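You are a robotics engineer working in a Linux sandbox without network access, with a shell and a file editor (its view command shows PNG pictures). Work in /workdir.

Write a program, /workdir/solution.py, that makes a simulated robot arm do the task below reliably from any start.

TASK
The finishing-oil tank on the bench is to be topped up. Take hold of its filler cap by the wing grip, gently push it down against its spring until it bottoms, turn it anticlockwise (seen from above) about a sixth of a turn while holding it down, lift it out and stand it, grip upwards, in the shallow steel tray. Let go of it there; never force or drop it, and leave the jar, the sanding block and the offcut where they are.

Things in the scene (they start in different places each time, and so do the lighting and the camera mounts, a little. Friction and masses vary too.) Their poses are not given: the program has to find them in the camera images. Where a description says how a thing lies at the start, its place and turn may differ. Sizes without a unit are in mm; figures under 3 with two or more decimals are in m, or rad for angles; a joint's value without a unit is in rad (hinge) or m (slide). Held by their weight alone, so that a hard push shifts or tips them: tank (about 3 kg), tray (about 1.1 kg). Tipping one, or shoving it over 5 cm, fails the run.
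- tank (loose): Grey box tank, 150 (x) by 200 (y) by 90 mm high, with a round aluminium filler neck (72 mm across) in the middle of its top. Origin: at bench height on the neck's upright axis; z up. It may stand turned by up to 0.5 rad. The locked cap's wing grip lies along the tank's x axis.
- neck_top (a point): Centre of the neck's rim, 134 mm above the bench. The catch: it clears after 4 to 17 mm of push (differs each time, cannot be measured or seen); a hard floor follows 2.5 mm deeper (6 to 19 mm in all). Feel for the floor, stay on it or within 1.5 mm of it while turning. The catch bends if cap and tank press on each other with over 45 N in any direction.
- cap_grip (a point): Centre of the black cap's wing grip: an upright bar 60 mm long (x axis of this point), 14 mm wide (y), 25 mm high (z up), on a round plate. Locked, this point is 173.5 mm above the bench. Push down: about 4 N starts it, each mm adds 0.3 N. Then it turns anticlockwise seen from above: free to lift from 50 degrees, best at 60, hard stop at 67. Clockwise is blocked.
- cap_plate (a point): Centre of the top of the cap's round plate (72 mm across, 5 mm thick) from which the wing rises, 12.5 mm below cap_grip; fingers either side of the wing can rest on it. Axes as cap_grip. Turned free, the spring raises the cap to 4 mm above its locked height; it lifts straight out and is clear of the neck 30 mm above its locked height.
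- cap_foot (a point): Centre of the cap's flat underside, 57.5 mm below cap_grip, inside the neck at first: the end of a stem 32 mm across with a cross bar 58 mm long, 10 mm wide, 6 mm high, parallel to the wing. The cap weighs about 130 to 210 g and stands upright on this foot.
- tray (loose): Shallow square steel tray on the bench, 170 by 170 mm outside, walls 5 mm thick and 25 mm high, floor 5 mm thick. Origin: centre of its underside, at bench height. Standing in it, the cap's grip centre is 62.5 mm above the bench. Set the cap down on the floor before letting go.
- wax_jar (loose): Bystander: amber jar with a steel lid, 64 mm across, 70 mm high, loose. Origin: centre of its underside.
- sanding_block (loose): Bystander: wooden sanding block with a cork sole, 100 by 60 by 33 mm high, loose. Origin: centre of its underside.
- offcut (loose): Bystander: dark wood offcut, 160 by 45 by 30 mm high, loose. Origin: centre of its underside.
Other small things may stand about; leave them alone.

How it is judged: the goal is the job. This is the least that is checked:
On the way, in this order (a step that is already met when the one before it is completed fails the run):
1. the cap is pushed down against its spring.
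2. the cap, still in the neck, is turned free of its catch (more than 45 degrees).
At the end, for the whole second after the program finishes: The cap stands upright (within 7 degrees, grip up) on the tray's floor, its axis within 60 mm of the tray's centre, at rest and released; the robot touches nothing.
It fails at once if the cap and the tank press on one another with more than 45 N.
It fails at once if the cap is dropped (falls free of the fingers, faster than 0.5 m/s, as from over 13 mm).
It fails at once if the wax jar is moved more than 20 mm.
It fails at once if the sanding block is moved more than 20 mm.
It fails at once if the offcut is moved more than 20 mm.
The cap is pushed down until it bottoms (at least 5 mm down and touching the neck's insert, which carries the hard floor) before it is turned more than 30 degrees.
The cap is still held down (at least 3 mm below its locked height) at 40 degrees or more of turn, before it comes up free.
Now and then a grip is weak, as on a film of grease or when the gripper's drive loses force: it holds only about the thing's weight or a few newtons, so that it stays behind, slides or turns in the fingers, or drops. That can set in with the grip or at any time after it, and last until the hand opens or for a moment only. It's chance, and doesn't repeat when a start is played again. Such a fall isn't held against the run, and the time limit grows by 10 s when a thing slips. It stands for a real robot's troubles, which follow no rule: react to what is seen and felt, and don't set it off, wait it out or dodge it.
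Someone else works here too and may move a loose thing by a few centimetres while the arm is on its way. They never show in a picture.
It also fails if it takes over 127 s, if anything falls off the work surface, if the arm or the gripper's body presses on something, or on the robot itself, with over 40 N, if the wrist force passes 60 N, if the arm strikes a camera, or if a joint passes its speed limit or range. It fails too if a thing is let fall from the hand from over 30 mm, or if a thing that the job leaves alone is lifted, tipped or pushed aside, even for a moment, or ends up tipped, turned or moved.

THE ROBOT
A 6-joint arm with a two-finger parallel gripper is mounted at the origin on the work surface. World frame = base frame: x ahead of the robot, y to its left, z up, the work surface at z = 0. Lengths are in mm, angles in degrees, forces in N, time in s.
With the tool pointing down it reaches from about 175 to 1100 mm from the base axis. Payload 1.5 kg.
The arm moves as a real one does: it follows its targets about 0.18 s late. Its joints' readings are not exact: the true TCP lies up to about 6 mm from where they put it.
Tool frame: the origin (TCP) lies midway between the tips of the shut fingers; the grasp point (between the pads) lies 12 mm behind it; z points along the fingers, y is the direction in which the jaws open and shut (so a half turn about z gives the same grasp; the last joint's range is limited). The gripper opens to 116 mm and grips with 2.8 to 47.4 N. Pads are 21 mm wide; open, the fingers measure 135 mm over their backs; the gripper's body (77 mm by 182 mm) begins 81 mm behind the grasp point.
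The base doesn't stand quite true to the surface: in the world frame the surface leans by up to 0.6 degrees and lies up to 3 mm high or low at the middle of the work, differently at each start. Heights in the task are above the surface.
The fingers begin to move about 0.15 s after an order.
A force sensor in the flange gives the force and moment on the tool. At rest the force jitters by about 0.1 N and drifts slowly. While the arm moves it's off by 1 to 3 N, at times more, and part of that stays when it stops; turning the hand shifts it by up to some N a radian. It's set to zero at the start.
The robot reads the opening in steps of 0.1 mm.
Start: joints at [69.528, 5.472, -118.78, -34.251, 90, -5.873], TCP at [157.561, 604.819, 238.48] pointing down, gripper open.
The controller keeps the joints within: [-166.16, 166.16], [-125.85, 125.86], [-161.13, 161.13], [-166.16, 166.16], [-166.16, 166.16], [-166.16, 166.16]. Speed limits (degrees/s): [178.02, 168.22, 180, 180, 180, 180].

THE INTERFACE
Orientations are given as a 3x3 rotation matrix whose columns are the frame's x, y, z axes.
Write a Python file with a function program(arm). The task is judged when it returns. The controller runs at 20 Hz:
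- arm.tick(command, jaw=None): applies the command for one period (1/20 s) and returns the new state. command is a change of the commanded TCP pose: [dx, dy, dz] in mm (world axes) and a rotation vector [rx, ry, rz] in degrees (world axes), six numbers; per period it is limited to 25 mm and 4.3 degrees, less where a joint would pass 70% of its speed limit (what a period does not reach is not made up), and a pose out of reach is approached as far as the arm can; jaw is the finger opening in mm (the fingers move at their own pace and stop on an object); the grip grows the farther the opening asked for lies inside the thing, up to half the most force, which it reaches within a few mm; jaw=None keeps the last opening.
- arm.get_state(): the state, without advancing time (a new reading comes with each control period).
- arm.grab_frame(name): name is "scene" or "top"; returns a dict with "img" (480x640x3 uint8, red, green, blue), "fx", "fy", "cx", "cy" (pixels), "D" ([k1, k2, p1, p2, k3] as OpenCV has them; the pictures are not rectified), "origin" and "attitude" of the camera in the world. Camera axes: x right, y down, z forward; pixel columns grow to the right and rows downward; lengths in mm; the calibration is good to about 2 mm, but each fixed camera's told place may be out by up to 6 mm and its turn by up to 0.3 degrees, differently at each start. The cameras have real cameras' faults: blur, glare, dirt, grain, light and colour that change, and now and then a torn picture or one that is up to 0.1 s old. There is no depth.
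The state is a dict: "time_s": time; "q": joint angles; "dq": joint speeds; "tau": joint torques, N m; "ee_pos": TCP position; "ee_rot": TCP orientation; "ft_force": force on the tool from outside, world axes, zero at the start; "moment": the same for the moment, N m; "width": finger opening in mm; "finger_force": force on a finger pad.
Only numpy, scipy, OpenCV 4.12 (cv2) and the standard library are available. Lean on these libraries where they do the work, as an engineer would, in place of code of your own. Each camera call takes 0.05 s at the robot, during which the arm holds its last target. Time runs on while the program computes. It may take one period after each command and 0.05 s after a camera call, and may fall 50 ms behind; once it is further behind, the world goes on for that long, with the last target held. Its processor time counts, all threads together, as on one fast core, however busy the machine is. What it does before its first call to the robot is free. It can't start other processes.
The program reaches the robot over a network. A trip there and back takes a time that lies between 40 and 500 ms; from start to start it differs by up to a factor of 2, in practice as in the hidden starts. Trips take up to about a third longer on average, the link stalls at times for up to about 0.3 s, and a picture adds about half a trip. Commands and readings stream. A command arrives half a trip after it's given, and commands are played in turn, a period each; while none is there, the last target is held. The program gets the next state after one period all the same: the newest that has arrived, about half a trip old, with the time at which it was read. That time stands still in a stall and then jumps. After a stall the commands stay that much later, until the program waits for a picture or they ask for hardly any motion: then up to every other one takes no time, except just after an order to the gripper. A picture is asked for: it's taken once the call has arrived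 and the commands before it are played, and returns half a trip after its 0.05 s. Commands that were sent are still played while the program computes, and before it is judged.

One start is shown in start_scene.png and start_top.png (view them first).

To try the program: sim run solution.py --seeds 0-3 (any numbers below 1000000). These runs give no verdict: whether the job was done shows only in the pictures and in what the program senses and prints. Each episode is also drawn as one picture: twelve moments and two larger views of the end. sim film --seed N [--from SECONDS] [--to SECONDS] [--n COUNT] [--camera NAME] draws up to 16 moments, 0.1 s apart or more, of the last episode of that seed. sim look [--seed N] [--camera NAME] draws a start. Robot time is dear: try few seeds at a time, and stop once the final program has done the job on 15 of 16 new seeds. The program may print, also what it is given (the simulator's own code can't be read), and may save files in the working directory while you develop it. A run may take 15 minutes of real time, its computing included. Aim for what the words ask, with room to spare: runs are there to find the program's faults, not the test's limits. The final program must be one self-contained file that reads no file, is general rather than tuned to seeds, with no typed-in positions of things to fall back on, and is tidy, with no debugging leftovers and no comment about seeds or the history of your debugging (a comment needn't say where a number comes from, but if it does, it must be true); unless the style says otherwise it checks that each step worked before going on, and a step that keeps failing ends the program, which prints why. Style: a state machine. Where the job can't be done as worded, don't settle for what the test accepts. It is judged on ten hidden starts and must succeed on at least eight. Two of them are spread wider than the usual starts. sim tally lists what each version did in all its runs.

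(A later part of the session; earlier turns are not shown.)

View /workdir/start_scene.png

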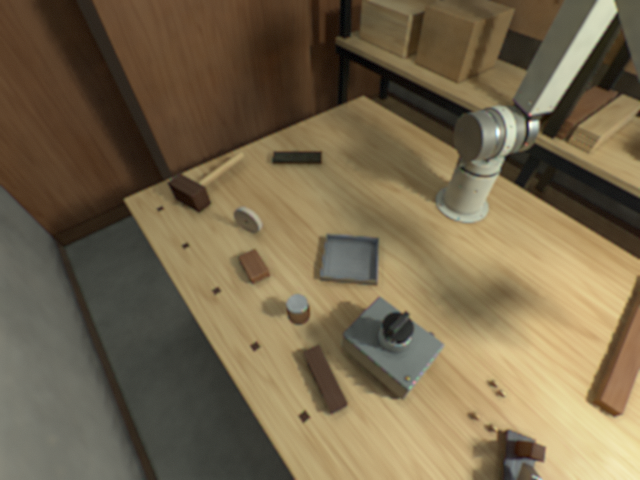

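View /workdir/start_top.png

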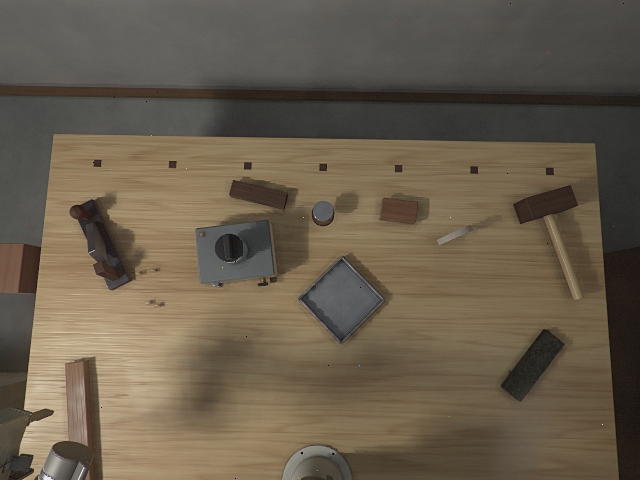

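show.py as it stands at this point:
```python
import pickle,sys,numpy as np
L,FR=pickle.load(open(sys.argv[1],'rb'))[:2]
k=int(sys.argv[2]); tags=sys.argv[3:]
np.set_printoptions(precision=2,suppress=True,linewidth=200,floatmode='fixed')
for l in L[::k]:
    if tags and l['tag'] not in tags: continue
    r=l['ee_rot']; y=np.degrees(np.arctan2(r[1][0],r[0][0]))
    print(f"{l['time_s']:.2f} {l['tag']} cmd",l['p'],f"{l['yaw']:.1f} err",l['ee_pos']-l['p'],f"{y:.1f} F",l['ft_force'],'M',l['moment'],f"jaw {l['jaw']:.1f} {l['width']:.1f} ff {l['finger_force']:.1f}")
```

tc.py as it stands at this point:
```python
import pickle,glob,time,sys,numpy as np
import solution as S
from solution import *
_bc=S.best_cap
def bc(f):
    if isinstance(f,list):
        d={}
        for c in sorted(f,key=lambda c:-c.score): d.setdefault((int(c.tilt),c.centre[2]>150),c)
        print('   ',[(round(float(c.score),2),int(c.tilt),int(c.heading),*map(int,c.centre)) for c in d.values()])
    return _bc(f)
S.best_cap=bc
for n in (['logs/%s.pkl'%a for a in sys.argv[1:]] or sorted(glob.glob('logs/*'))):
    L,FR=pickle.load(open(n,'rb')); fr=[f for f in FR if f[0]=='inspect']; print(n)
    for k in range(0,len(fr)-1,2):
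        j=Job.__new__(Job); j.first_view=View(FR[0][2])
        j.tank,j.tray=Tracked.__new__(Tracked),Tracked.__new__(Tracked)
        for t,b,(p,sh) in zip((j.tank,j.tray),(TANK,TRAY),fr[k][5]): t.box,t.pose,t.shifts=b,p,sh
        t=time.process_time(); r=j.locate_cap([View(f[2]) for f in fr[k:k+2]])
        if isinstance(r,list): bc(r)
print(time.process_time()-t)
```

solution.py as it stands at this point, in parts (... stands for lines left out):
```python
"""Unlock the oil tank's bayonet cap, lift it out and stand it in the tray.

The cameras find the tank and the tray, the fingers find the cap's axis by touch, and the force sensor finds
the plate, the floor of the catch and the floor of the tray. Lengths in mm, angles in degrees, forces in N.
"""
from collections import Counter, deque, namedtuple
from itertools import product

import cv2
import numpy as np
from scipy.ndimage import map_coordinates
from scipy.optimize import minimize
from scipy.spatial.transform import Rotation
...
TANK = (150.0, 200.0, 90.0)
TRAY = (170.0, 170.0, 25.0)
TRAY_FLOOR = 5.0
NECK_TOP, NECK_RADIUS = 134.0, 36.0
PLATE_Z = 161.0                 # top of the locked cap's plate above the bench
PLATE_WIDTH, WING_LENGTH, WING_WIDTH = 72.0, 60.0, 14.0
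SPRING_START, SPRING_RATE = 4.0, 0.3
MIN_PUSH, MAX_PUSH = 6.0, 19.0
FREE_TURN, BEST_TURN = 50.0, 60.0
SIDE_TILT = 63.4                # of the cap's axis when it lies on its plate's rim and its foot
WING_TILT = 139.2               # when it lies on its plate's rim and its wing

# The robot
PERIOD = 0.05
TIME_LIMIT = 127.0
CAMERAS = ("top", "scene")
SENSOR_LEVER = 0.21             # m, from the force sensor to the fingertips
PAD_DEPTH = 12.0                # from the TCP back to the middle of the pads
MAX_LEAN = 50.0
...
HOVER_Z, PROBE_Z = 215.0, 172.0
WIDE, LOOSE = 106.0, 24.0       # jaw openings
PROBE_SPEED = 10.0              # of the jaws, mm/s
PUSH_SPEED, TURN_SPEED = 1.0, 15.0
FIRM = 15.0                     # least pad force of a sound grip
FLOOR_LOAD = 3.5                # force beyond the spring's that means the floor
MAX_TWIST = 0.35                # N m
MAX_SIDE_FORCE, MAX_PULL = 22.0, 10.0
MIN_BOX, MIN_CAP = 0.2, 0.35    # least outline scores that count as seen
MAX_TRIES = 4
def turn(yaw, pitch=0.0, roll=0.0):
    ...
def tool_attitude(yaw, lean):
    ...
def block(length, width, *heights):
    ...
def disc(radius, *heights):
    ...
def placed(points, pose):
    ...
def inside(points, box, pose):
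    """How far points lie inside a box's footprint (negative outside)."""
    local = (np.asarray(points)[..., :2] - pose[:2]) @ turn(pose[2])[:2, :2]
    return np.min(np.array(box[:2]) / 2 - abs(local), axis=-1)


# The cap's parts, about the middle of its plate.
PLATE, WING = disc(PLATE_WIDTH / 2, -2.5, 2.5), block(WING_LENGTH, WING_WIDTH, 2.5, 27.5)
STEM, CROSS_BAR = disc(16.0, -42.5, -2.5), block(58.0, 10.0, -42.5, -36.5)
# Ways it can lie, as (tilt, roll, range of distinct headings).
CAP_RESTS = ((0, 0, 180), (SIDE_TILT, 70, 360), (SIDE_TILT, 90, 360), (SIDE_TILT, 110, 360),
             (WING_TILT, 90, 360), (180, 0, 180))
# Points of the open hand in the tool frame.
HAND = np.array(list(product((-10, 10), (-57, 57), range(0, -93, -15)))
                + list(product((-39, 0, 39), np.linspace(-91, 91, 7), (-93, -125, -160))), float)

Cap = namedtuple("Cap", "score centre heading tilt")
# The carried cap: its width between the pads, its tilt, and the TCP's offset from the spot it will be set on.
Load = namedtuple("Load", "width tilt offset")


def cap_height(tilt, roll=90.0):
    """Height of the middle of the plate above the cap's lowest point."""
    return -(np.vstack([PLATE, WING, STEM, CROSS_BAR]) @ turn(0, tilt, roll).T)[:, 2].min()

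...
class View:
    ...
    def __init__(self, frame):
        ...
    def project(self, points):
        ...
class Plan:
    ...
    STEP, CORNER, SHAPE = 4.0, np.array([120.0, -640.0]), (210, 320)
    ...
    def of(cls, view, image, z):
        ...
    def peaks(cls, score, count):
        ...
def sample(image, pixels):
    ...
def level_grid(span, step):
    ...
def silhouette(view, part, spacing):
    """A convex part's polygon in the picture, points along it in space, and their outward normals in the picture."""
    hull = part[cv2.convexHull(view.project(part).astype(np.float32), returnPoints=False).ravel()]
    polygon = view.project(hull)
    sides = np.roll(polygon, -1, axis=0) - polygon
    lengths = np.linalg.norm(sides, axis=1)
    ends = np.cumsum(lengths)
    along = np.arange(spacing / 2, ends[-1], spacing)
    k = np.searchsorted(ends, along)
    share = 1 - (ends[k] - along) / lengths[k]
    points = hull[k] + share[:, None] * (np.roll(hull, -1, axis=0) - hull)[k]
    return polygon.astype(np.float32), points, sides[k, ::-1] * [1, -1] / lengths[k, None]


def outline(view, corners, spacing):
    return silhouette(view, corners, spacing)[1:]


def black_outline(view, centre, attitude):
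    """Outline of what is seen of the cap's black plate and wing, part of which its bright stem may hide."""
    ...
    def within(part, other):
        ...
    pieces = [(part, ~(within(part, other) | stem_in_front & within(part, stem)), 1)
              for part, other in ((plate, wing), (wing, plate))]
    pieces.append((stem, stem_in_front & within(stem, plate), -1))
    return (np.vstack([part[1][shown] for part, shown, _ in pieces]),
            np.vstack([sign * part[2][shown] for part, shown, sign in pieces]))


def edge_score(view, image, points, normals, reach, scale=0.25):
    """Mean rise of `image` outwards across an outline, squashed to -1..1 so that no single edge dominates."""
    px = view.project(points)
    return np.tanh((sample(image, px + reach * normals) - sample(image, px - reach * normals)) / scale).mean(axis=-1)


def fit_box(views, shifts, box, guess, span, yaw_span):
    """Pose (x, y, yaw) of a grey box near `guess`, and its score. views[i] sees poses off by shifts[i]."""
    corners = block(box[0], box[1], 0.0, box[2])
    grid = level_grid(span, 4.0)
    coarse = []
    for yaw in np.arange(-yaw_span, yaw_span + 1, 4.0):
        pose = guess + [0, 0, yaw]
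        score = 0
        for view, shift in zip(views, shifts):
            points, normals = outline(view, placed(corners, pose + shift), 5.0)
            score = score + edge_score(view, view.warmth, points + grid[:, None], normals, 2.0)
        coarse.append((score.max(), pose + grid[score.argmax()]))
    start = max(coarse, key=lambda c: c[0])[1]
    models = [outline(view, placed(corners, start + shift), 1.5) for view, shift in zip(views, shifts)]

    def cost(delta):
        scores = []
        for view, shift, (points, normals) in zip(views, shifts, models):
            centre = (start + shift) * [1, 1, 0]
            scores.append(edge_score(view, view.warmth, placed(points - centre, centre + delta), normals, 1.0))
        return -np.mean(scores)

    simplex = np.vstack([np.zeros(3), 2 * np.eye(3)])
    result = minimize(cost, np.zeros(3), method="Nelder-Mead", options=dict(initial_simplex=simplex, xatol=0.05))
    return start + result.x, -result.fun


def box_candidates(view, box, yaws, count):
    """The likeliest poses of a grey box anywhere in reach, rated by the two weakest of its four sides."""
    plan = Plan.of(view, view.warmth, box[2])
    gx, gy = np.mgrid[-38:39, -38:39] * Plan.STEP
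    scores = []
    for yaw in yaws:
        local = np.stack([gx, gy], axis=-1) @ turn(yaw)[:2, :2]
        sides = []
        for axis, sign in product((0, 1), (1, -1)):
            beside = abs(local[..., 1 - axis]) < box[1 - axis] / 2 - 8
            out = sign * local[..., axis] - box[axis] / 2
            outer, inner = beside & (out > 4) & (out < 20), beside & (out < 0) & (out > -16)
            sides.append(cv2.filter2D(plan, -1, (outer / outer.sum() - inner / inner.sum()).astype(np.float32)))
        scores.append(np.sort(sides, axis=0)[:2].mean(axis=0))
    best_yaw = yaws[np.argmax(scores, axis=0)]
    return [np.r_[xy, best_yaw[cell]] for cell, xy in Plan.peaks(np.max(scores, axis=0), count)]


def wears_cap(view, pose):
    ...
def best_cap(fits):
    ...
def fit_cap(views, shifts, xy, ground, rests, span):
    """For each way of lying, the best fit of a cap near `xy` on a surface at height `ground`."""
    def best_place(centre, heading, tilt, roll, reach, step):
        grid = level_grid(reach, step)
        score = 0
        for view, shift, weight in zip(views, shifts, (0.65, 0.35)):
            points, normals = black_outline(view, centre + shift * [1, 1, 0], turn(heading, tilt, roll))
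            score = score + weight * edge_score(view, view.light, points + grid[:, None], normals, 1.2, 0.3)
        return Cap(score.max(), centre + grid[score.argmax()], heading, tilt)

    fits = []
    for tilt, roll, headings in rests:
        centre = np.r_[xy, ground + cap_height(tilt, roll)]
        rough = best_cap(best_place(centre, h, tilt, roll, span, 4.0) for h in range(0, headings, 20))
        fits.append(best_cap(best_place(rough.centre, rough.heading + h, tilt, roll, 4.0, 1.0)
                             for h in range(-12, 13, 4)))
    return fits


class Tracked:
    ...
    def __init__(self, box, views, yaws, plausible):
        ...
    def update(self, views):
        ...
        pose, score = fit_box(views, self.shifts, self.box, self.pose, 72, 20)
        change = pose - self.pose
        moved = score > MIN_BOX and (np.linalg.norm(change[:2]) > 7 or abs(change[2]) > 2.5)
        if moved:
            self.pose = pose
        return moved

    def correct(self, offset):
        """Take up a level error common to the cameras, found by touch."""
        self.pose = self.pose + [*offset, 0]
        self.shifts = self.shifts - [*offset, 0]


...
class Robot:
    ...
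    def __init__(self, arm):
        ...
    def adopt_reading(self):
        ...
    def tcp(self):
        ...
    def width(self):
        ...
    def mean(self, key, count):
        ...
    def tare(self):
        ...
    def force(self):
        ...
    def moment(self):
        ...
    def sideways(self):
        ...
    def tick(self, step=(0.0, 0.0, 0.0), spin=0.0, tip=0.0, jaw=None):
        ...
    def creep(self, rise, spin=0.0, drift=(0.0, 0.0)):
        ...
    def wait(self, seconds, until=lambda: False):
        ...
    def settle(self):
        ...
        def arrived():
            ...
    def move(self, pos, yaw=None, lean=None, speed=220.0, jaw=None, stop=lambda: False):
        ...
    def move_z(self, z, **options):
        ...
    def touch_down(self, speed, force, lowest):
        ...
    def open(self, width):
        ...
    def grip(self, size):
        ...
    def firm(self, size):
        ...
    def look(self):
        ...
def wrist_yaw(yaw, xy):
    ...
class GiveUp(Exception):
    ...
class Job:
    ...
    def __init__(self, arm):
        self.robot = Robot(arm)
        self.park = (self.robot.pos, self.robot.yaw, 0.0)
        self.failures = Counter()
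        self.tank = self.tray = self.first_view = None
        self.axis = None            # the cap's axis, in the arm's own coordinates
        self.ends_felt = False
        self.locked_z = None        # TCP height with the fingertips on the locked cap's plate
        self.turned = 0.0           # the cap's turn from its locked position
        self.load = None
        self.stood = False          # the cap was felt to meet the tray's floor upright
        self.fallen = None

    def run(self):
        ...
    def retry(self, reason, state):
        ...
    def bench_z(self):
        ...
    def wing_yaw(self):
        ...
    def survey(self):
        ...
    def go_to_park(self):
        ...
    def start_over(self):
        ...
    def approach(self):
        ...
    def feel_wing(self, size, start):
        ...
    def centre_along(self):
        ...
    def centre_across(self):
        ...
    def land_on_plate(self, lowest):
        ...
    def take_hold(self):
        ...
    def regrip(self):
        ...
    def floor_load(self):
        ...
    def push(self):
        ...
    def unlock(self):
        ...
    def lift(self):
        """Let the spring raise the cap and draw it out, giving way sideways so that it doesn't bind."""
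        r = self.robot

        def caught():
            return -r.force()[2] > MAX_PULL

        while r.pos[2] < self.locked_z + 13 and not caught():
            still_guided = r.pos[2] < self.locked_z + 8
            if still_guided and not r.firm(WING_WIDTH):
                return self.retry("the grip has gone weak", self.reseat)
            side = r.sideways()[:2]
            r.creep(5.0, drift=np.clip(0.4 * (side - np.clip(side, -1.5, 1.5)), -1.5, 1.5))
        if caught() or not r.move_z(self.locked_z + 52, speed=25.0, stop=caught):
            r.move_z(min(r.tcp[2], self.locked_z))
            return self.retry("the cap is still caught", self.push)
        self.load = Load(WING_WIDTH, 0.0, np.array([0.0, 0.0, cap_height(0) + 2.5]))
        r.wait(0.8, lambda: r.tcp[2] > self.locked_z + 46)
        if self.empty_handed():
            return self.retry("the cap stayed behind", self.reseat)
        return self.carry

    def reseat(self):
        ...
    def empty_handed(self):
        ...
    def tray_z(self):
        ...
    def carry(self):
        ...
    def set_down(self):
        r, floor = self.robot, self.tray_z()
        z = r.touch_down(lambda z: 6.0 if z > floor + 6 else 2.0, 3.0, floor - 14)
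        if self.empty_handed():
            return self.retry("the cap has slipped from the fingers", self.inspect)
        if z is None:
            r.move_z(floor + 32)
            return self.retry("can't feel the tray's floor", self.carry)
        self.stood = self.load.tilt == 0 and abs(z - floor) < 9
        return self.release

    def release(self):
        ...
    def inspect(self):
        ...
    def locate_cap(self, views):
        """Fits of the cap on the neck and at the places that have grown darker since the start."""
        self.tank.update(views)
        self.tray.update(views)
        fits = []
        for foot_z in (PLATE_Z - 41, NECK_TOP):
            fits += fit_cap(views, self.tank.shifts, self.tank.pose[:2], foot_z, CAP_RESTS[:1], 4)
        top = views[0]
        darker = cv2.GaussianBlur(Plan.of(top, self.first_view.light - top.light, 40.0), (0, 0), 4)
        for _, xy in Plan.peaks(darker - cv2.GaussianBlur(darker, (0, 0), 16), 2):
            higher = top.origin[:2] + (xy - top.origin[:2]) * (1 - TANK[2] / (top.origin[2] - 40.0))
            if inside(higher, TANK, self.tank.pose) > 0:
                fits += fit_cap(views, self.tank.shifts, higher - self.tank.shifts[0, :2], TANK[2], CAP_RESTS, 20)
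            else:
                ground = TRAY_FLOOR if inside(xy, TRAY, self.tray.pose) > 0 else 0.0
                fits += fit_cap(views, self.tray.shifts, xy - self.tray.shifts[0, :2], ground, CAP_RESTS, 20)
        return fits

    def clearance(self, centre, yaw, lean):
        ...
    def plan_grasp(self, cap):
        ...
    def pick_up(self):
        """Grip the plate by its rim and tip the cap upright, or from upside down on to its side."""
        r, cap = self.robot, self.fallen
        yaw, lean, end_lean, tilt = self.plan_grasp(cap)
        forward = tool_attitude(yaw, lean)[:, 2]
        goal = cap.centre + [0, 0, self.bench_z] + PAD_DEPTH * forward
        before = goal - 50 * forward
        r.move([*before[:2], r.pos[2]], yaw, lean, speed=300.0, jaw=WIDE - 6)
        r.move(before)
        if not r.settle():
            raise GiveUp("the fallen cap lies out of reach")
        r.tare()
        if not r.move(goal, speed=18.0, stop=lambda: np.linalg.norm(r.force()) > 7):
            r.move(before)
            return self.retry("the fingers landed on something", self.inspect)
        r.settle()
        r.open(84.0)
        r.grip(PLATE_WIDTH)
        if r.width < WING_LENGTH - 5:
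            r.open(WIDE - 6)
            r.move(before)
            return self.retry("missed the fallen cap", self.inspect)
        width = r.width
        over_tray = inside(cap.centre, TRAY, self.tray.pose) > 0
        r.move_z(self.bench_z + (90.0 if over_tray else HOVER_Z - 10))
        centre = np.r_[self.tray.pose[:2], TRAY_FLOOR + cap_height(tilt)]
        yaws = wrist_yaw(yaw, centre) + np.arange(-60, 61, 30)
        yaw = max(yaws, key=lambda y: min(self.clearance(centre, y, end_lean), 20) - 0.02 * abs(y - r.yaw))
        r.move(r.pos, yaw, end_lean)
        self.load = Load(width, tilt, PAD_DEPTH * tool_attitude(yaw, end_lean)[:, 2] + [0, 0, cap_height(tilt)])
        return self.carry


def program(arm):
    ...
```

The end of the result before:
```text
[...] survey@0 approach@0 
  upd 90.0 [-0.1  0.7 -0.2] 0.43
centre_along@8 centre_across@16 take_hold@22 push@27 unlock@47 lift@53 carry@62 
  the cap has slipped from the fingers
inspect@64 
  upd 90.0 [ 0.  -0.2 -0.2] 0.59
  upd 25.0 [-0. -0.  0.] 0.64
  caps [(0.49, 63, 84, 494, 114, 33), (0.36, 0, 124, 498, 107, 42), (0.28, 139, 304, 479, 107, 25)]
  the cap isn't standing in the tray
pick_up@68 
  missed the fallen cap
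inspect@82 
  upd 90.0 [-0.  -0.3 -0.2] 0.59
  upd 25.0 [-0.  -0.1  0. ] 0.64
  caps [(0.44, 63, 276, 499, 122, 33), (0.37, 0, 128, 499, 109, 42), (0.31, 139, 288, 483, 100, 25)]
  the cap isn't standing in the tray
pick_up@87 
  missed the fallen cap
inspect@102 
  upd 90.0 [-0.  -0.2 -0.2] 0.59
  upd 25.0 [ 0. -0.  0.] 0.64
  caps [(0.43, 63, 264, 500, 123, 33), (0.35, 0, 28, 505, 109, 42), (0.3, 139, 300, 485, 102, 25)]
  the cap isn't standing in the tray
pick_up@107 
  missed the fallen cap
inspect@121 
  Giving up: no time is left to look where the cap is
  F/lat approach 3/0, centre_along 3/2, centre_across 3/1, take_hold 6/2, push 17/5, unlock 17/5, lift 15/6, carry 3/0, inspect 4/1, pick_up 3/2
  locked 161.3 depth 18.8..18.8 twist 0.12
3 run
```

```bash
cd /workdir; cat > crops2.py <<'E'
import pickle,cv2,sys,numpy as np
from solution import *
cols=[]
for a in sys.argv[1:]:
    n,k,x,y=a.split(','); k=2*int(k)
    L,FR=pickle.load(open(f'logs/{n}.pkl','rb'))
    fr=[f for f in FR if f[0]=='inspect']
    col=[]
    for f in fr[k:k+2]:
        u,v=View(f[2]).project(np.r_[float(x),float(y),30]).astype(int)
        col.append(cv2.resize(cv2.getRectSubPix(f[2]['img'],(100,100),(int(u),int(v)))[...,::-1],None,fx=4,fy=4,interpolation=cv2.INTER_CUBIC))
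    cols.append(np.vstack(col))
cv2.imwrite('z.png',np.hstack(cols))
E
python3 crops2.py 14289338,0,522,14 14289338,1,417,-279 3136774,0,543,-56 3489342,0,494,114 3489342,1,494,114; python3 show.py logs/14289338.pkl 8 set_down release | tail -22 | cut -c1-170; python3 show.py logs/1024265.pkl 3 lift carry| awk '$1>55&&$1<59' | cut -c1-170
```

View /workdir/z.png

```text
94.64 set_down cmd [ 405.66 -267.82   38.65] -52.0 err [-0.15  0.53  2.17] -52.0 F [-0.94 -2.57 -1.82] M [-0.45 -0.37 -0.11] jaw 0.0 71.0 ff 23.7
95.07 set_down cmd [ 405.66 -267.82   37.85] -52.0 err [0.02 0.37 1.69] -52.0 F [-0.42 -2.75 -1.56] M [-0.45 -0.38 -0.10] jaw 0.0 71.0 ff 23.7
95.47 set_down cmd [ 405.66 -267.82   37.05] -52.0 err [0.11 0.30 1.74] -52.0 F [-0.07 -2.95 -1.83] M [-0.45 -0.38 -0.11] jaw 0.0 71.0 ff 23.7
95.90 set_down cmd [ 405.66 -267.82   36.25] -52.0 err [0.21 0.19 1.73] -52.0 F [-0.70 -3.23 -1.61] M [-0.45 -0.37 -0.13] jaw 0.0 71.0 ff 23.7
96.30 set_down cmd [ 405.66 -267.82   35.45] -52.0 err [0.06 0.92 1.50] -52.0 F [ 0.43 -2.83 -1.70] M [-0.45 -0.37 -0.10] jaw 0.0 71.0 ff 23.7
96.68 set_down cmd [ 405.66 -267.82   34.65] -52.0 err [0.03 0.95 1.51] -52.0 F [ 0.40 -2.90 -0.89] M [-0.47 -0.38 -0.10] jaw 0.0 71.0 ff 23.7
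97.08 set_down cmd [ 405.66 -267.82   33.85] -52.0 err [0.12 0.86 1.53] -52.0 F [-0.28 -2.73 -1.03] M [-0.45 -0.39 -0.10] jaw 0.0 71.0 ff 23.7
97.48 set_down cmd [ 405.66 -267.82   33.05] -52.0 err [0.19 0.80 1.53] -52.0 F [-0.00 -2.90 -1.32] M [-0.45 -0.37 -0.11] jaw 0.0 71.0 ff 23.7
97.88 set_down cmd [ 405.66 -267.82   32.25] -52.0 err [0.28 0.72 1.72] -52.0 F [-0.22 -2.50 -1.88] M [-0.46 -0.37 -0.09] jaw 0.0 71.0 ff 23.7
98.24 set_down cmd [ 405.66 -267.82   31.45] -52.0 err [0.36 0.64 1.73] -52.0 F [-0.37 -2.80 -1.45] M [-0.45 -0.36 -0.10] jaw 0.0 71.0 ff 23.7
98.69 set_down cmd [ 405.66 -267.82   30.65] -52.0 err [0.45 0.55 1.71] -52.0 F [-0.22 -1.78 -2.23] M [-0.46 -0.35 -0.08] jaw 0.0 71.0 ff 23.7
99.09 set_down cmd [ 405.66 -267.82   29.85] -52.0 err [0.53 0.49 1.76] -52.0 F [-0.42 -2.15 -1.61] M [-0.45 -0.37 -0.08] jaw 0.0 71.0 ff 23.7
99.48 set_down cmd [ 405.66 -267.82   29.05] -52.0 err [0.60 0.41 1.83] -52.0 F [-0.03 -2.24 -1.44] M [-0.46 -0.38 -0.07] jaw 0.0 71.0 ff 23.7
99.88 set_down cmd [ 405.66 -267.82   28.45] -52.0 err [-0.03  0.84  1.33] -52.0 F [-0.00 -2.80 -1.76] M [-0.45 -0.38 -0.10] jaw 0.0 71.0 ff 23.7
100.28 set_down cmd [ 405.66 -267.82   27.65] -52.0 err [-0.17  0.47  1.49] -52.0 F [ 0.37 -2.43 -1.47] M [-0.45 -0.35 -0.08] jaw 0.0 71.0 ff 23.7
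100.68 set_down cmd [ 405.66 -267.82   26.95] -52.0 err [-0.03  0.34  1.57] -52.0 F [ 0.42 -3.14  0.44] M [-0.36 -0.29 -0.09] jaw 0.0 71.0 ff 23.7
101.08 set_down cmd [ 405.66 -267.82   26.25] -52.0 err [0.07 0.26 1.63] -52.0 F [ 0.41 -3.40  1.99] M [-0.26 -0.23 -0.11] jaw 0.0 71.0 ff 23.7
101.48 release cmd [ 405.66 -267.82   27.25] -52.0 err [ 0.15  0.17 -0.05] -52.0 F [ 0.48 -3.27  4.18] M [-0.15 -0.14 -0.09] jaw 0.0 71.0 ff 23.7
101.89 release cmd [ 405.66 -267.82   27.25] -52.0 err [ 0.13  0.20 -0.08] -52.0 F [ 0.31 -3.39  4.36] M [-0.12 -0.12 -0.10] jaw 91.0 71.0 ff 23.7
102.28 release cmd [ 405.66 -267.82   27.25] -52.0 err [ 0.08  0.25 -0.14] -52.0 F [-0.51 -2.70  0.71] M [-0.29 -0.25 -0.10] jaw 91.0 90.4 ff 0.0
102.69 release cmd [ 411.15 -274.85   41.69] -52.0 err [ -5.96   7.78 -14.48] -52.0 F [ 0.11 -3.36 -0.07] M [-0.28 -0.23 -0.11] jaw 91.0 91.1 ff 0.0
103.09 release cmd [ 419.34 -285.34   63.23] -52.0 err [ -8.49  12.54 -21.17] -51.9 F [ 0.20 -3.31 -1.19] M [-0.29 -0.24 -0.11] jaw 91.0 91.1 ff 0.0
55.25 lift cmd [ 623.54 -108.34  171.86] 80.7 err [ 0.36  0.45 -1.02] 80.7 F [-0.93  0.27 -1.01] M [ 0.01  0.02 -0.01] jaw 14.6 14.6 ff 0.1
55.39 lift cmd [ 623.54 -108.34  172.48] 80.7 err [ 0.21  0.39 -1.26] 80.7 F [-1.42  0.63 -1.37] M [ 0.00 -0.01 -0.02] jaw 14.6 14.6 ff 0.1
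55.50 lift cmd [ 623.54 -108.34  174.40] 80.7 err [ 0.14  0.41 -2.93] 80.7 F [-0.97  0.54 -1.13] M [ 0.01  0.00 -0.01] jaw 14.6 14.6 ff 0.1
55.71 lift cmd [ 623.54 -108.34  177.79] 80.7 err [ 0.18  0.41 -5.44] 80.7 F [-0.77  0.60 -0.91] M [ 0.01  0.02 -0.01] jaw 14.6 14.6 ff 0.1
55.84 lift cmd [ 623.54 -108.34  182.36] 80.7 err [ 0.13  0.42 -9.37] 80.7 F [-0.52  0.64 -1.17] M [ 0.00  0.01 -0.01] jaw 14.6 14.6 ff 0.1
56.02 lift cmd [ 623.54 -108.34  187.71] 80.7 err [  0.07   0.43 -12.89] 80.7 F [ 0.11  0.78 -1.24] M [ 0.01  0.00 -0.01] jaw 14.6 14.6 ff 0.0
56.17 lift cmd [ 623.54 -108.34  193.39] 80.7 err [  0.09   0.43 -15.37] 80.7 F [-0.07  0.30 -0.90] M [ 0.00  0.01 -0.01] jaw 14.6 14.6 ff 0.0
56.28 lift cmd [ 623.54 -108.34  198.91] 80.7 err [  0.14   0.41 -17.52] 80.7 F [-0.73  0.14 -0.77] M [ 0.01  0.01 -0.00] jaw 14.6 14.6 ff 0.0
56.40 lift cmd [ 623.54 -108.34  203.79] 80.7 err [  0.16   0.40 -18.47] 80.7 F [ 0.53  0.52 -0.36] M [ 0.02  0.02 -0.00] jaw 0.0 14.6 ff 0.0
56.62 lift cmd [ 623.54 -108.34  207.61] 80.7 err [  0.25   0.39 -14.21] 80.7 F [ 0.68 -0.12 -0.87] M [ 0.00 -0.00 -0.00] jaw 0.0 14.6 ff 0.0
56.77 lift cmd [ 623.54 -108.34  210.04] 80.7 err [  0.23   0.40 -11.14] 80.7 F [-0.44 -0.01 -0.18] M [ 0.01 -0.01  0.01] jaw 0.0 14.6 ff 0.0
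56.92 lift cmd [ 623.54 -108.34  210.88] 80.7 err [ 0.22  0.40 -7.03] 80.7 F [-0.57 -0.64 -0.04] M [ 0.01 -0.02  0.00] jaw 0.0 12.5 ff 0.0
57.01 carry cmd [ 623.50 -107.86  210.88] 80.7 err [ 0.26 -0.09 -4.46] 80.7 F [-0.07  0.24  0.16] M [ 0.01  0.01 -0.01] jaw 0.0 3.2 ff 0.0
```

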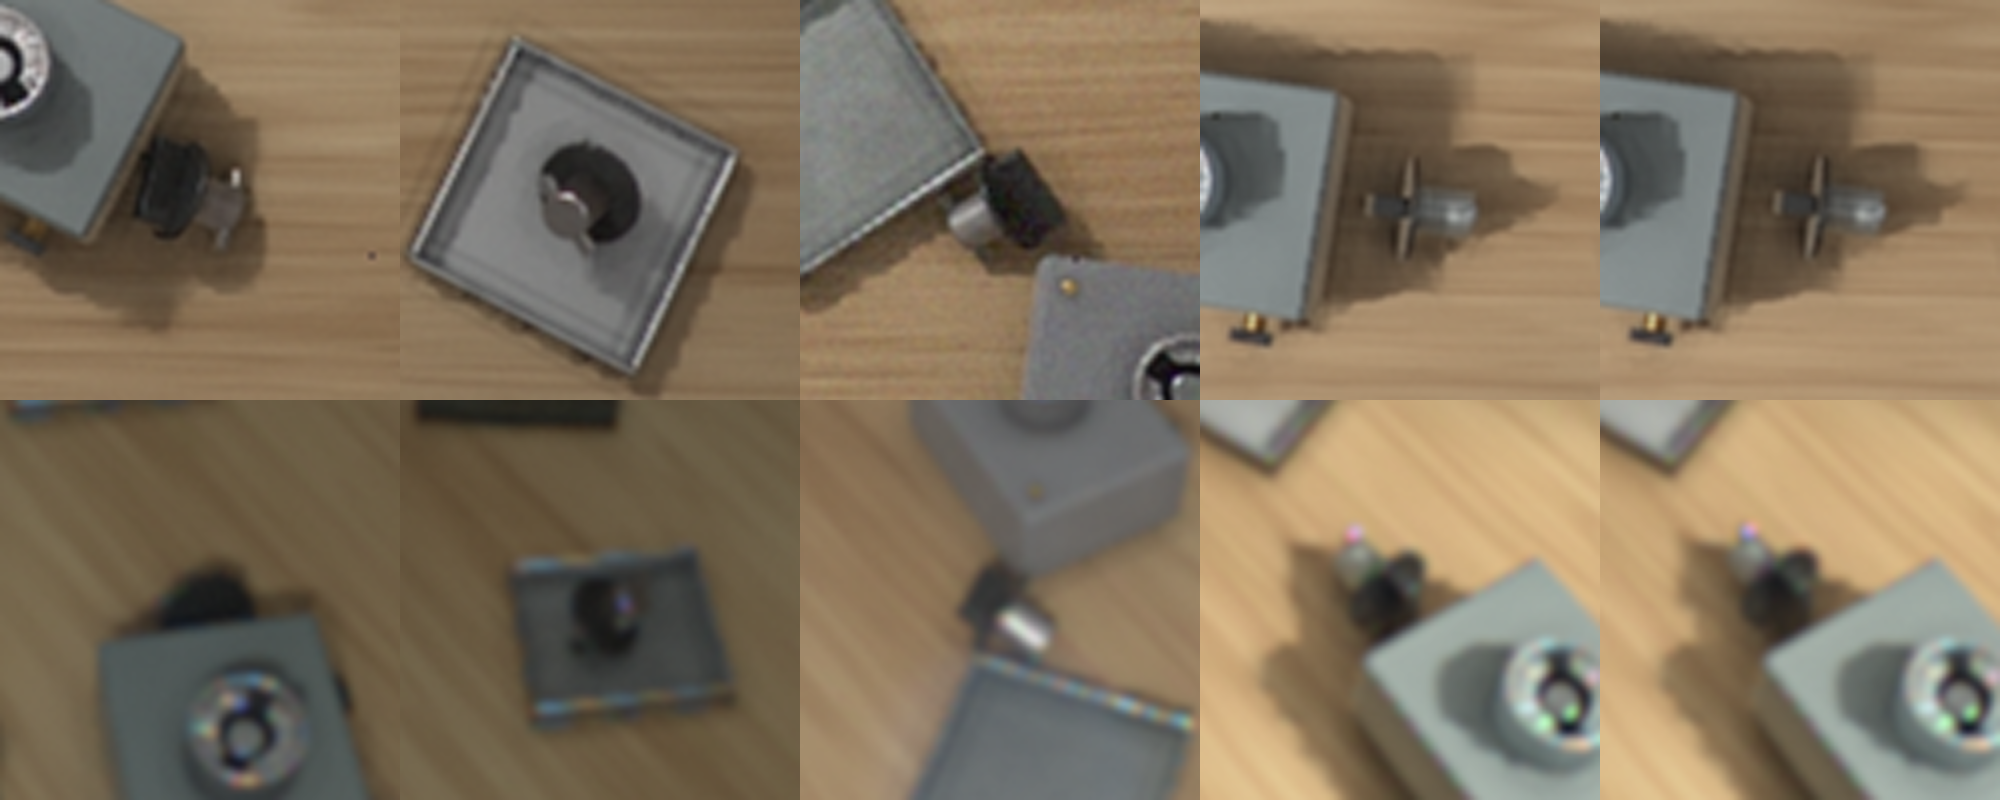

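```bash
cd /workdir; python3 - <<'E'
exec(open('ed.py').read())
i=s.index('def outline('); j=s.index('def edge_score(')
s=s[:i]+'''def covers(shape, pixels):
    return np.array([cv2.pointPolygonTest(shape.polygon, tuple(p), False) > 0 for p in pixels], bool)


def cap_outlines(view, centre, attitude):
    """Points and normals around the whole cap, and around what is seen of its black plate and wing."""
    shapes = [silhouette(view, part @ attitude.T + centre, 2.5) for part in (PLATE, WING, STEM, CROSS_BAR)]
    plate, wing, stem, _ = shapes
    hidden = {(a, b): covers(shapes[b], view.project(shapes[a].points)) for a, b in permutations(range(4), 2)}
    stem_in_front = (view.origin - centre) @ attitude[:, 2] < 0
    whole = [(shapes[a], ~np.any([hidden[a, b] for b in range(4) if b != a], axis=0), 1) for a in range(4)]
    black = [(plate, ~(hidden[0, 1] | stem_in_front & hidden[0, 2]), 1),
             (wing, ~(hidden[1, 0] | stem_in_front & hidden[1, 2]), 1),
             (stem, stem_in_front & hidden[2, 0], -1)]
    return [(np.vstack([shape.points[shown] for shape, shown, _ in pieces]),
             np.vstack([sign * shape.normals[shown] for shape, shown, sign in pieces])) for pieces in (whole, black)]


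'''+s[j:]
rep('import product','import permutations, product')
rep('return polygon.astype(np.float32), points, sides[k, ::-1] * [1, -1] / lengths[k, None]','return Shape(polygon.astype(np.float32), points, sides[k, ::-1] * [1, -1] / lengths[k, None])')
rep('Cap = namedtuple(','Shape = namedtuple("Shape", "polygon points normals")\nCap = namedtuple(')
rep('points, normals = outline(view, placed(corners, pose + shift), 5.0)','_, points, normals = silhouette(view, placed(corners, pose + shift), 5.0)')
rep('models = [outline(view','models = [silhouette(view')
rep('(points, normals) in zip(views, shifts, models)','(_, points, normals) in zip(views, shifts, models)')
rep('''        score = 0
        for view, shift, weight in zip(views, shifts, (0.65, 0.35)):
            points, normals = black_outline(view, centre + shift * [1, 1, 0], turn(heading, tilt, roll))
            score = score + weight * edge_score(view, view.light, points + grid[:, None], normals, 1.2, 0.3)
        return''','''        scores = []
        for view, shift in zip(views, shifts):
            whole, black = cap_outlines(view, centre + shift * [1, 1, 0], turn(heading, tilt, roll))
            score = edge_score(view, view.light, black[0] + grid[:, None], black[1], 1.2, 0.3)
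            if on_wood:
                score = 0.4 * score + 0.6 * edge_score(view, view.warmth, whole[0] + grid[:, None], whole[1], 1.2)
            scores.append(score)
        score = np.average(scores, axis=0, weights=(2, 1)[:len(views)])
        return''')
rep('''on a surface at height `ground`."""
''','''on a surface at height `ground`."""
    on_wood = ground == 0

''')
rep('''             (WING_TILT, 90, 360), (180, 0, 180))''','''             (BAR_TILT, 0, 360), (WING_TILT, 90, 360), (180, 0, 180))''')
rep('''WING_TILT = 139.2 ''','''BAR_TILT = 80.0                 # when it lies on its plate's rim and one end of its cross bar
WING_TILT = 139.2 ''')
rep('''                fits += fit_cap(views, self.tray.shifts, xy - self.tray.shifts[0, :2], ground, CAP_RESTS, 20)
''','''                clear = views[:1] if self.tank.hides(views[1], np.r_[xy, 25.0]) else views
                fits += fit_cap(clear, self.tray.shifts, xy - self.tray.shifts[0, :2], ground, CAP_RESTS, 24)
''')
rep('''    def correct(self, offset):''','''    def hides(self, view, point):
        sight = np.linspace(point, view.origin, 100)
        return np.any((inside(sight, self.box, self.pose) > 0) & (sight[:, 2] < self.box[2]))

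    def correct(self, offset):''')
rep('self.stood = self.load.tilt == 0 and abs(z - floor) < 9','self.stood = self.load.width == WING_WIDTH and abs(z - floor) < 9')
rep("# the cap was felt to meet the tray's floor upright","# the cap, held by its wing, was felt to meet the tray's floor")
rep('Load(WING_WIDTH, 0.0, np.array','Load(WING_WIDTH, np.array')
rep('Load(width, tilt, PAD','Load(width, PAD')
rep('"width tilt offset"','"width offset"')
rep("its width between the pads, its tilt, and","its width between the pads, and")
save()
E
python3 tc.py
```

```text
logs/1024265.pkl
    [(0.81, 0, 76, 621, -106, 162), (0.7, 0, 16, 624, -109, 132), (0.58, 63, 156, 636, -116, 123), (0.46, 80, 132, 636, -122, 125), (0.42, 139, 184, 635, -111, 115), (0.31, 180, 24, 627, -110, 117)]
    [(0.85, 0, 116, 597, 258, 47), (0.64, 63, 208, 603, 263, 38), (0.48, 139, 40, 596, 260, 30), (0.46, 80, 220, 607, 268, 40), (0.45, 180, 92, 598, 259, 32), (0.2, 0, 84, 619, -110, 162)]
logs/10914477.pkl
    [(0.76, 0, 112, 522, 214, 47), (0.55, 63, 160, 533, 209, 38), (0.47, 139, 36, 522, 217, 30), (0.44, 180, 136, 522, 216, 32), (0.35, 80, 316, 494, 207, 40), (0.08, 0, 56, 424, -161, 162)]
logs/1328763.pkl
    [(0.77, 63, 180, 546, -194, 38), (0.55, 80, 180, 551, -192, 40), (0.46, 0, 52, 554, -190, 47), (0.37, 139, 232, 552, -194, 30), (0.28, 180, 8, 557, -191, 32), (0.21, 0, 60, 361, 261, 162)]
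    [(0.84, 0, 88, 568, -205, 47), (0.63, 63, 104, 569, -214, 38), (0.47, 180, 148, 568, -208, 32), (0.45, 80, 104, 564, -225, 40), (0.44, 139, 340, 570, -209, 30), (0.21, 0, 60, 361, 261, 162)]
logs/13333492.pkl
    [(0.86, 0, 24, 563, -208, 47), (0.64, 63, 112, 566, -215, 38), (0.48, 180, 40, 563, -211, 32), (0.48, 139, 340, 565, -212, 30), (0.44, 80, 96, 560, -226, 40), (0.21, 0, 60, 361, 261, 162)]
logs/14203599.pkl
    [(0.8, 0, 48, 393, 143, 47), (0.7, 63, 332, 384, 148, 38), (0.56, 139, 324, 389, 146, 30), (0.55, 80, 312, 402, 135, 40), (0.49, 180, 112, 391, 145, 32), (0.16, 0, 156, 484, -140, 162)]
logs/14289338.pkl
    [(0.65, 63, 72, 523, 18, 33), (0.39, 139, 60, 525, 16, 25), (0.37, 0, 12, 521, 14, 42), (0.35, 80, 76, 522, 17, 35), (0.29, 180, 40, 523, 13, 27), (0.05, 0, 116, 595, 140, 162)]
    [(0.72, 139, 316, 417, -279, 30), (0.68, 0, 172, 417, -276, 47), (0.68, 63, 132, 421, -281, 38), (0.54, 80, 340, 424, -277, 40), (0.53, 180, 172, 416, -279, 32), (0.04, 0, 116, 595, 140, 162)]
logs/14396244.pkl
    [(0.9, 0, 124, 455, -202, 47), (0.7, 63, 48, 448, -211, 38), (0.53, 80, 24, 453, -202, 40), (0.49, 139, 236, 453, -206, 30), (0.49, 180, 40, 452, -205, 32), (0.07, 0, 88, 428, 133, 176)]
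logs/14514385.pkl
    [(0.88, 0, 32, 624, -170, 47), (0.7, 63, 124, 628, -176, 38), (0.58, 139, -8, 627, -172, 30), (0.52, 180, 32, 625, -172, 32), (0.47, 80, 140, 636, -181, 40), (0.08, 0, 48, 486, 174, 176)]
logs/14827666.pkl
    [(0.85, 0, 36, 419, -290, 47), (0.66, 63, 100, 419, -298, 38), (0.54, 180, 116, 416, -294, 32), (0.52, 139, 304, 417, -295, 30), (0.51, 80, 84, 415, -305, 40), (0.07, 0, 12, 591, 59, 176)]
logs/3056165.pkl
    [(0.6, 63, 108, 172, 51, 33), (0.37, 80, 112, 179, 50, 35), (0.35, 0, 100, 181, 40, 42), (0.33, 139, 140, 176, 41, 25), (0.31, 180, 84, 177, 40, 27), (0.14, 0, 8, 414, -126, 176)]
    [(0.59, 63, 108, 173, 51, 33), (0.38, 80, 108, 175, 49, 35), (0.35, 0, 100, 180, 41, 42), (0.31, 139, 196, 175, 39, 25), (0.3, 180, 84, 177, 40, 27), (0.14, 0, 8, 414, -126, 176)]
    [(0.59, 63, 108, 173, 51, 33), (0.38, 80, 96, 179, 55, 35), (0.34, 0, 100, 180, 40, 42), (0.32, 139, 128, 173, 43, 25), (0.3, 180, 84, 178, 40, 27), (0.14, 0, 8, 414, -126, 176)]
logs/3136774.pkl
    [(0.55, 63, 296, 543, -55, 33), (0.41, 80, 292, 544, -52, 35), (0.35, 0, 136, 537, -48, 42), (0.32, 139, 324, 544, -48, 25), (0.29, 180, 88, 541, -44, 27), (0.13, 0, 108, 411, -160, 176)]
logs/3489342.pkl
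    [(0.24, 63, 128, 472, 95, 33), (0.23, 80, 88, 491, 105, 35), (0.19, 139, 88, 489, 95, 25), (0.14, 180, 84, 506, 71, 27), (0.14, 0, 8, 466, 102, 42), (0.12, 0, 48, 501, 256, 162)]
    [(0.21, 80, 84, 494, 99, 35), (0.19, 139, 36, 482, 71, 25), (0.17, 63, 108, 485, 95, 33), (0.16, 180, 100, 508, 66, 27), (0.15, 0, 108, 512, 71, 42), (0.12, 0, -8, 497, 253, 176)]
    [(0.2, 80, 68, 499, 95, 35), (0.19, 63, 128, 479, 95, 33), (0.19, 139, 36, 483, 71, 25), (0.16, 180, 96, 509, 65, 27), (0.14, 0, 108, 516, 71, 42), (0.12, 0, 48, 501, 256, 162)]
logs/3767122.pkl
    [(0.77, 0, 104, 484, 270, 47), (0.69, 63, 304, 478, 279, 38), (0.49, 139, 320, 478, 278, 30), (0.48, 80, 328, 495, 266, 40), (0.43, 180, 96, 481, 272, 32), (0.11, 0, 0, 509, -210, 162)]
    [(0.76, 63, 288, 491, 276, 38), (0.61, 80, 292, 489, 279, 40), (0.53, 139, 124, 495, 268, 30), (0.53, 0, 124, 498, 264, 47), (0.33, 180, 52, 497, 263, 32), (0.11, 0, 0, 509, -210, 162)]
logs/4168554.pkl
    [(0.88, 0, 40, 505, -144, 47), (0.67, 63, 100, 506, -153, 38), (0.56, 139, 328, 506, -147, 30), (0.54, 180, 40, 504, -147, 32), (0.49, 80, 108, 507, -162, 40), (0.11, 0, 12, 523, 229, 176)]
logs/5101757.pkl
    [(0.77, 0, 128, 511, 141, 47), (0.54, 63, 44, 511, 142, 38), (0.43, 180, 136, 511, 142, 32), (0.4, 139, 32, 513, 144, 30), (0.32, 80, 4, 516, 143, 40), (0.18, 0, 88, 518, -307, 176)]
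logs/6379142.pkl
    [(0.86, 0, 116, 560, 176, 47), (0.65, 63, 32, 561, 177, 38), (0.52, 139, 80, 560, 179, 30), (0.52, 180, 124, 560, 177, 32), (0.4, 80, 320, 569, 169, 40), (0.16, 0, 12, 471, -79, 176)]
logs/7950693.pkl
    [(0.85, 0, 156, 539, -149, 47), (0.67, 63, 80, 536, -160, 38), (0.59, 139, 336, 540, -151, 30), (0.58, 180, 164, 538, -153, 32), (0.49, 80, 136, 554, -161, 40), (0.07, 0, 72, 468, 139, 162)]
logs/998809.pkl
    [(0.87, 0, 140, 547, 147, 47), (0.62, 63, 36, 547, 148, 38), (0.56, 139, 92, 548, 148, 30), (0.54, 180, 148, 548, 147, 32), (0.37, 80, 344, 552, 145, 40), (0.14, 0, -4, 414, -126, 176)]
1.1223483259999973
```

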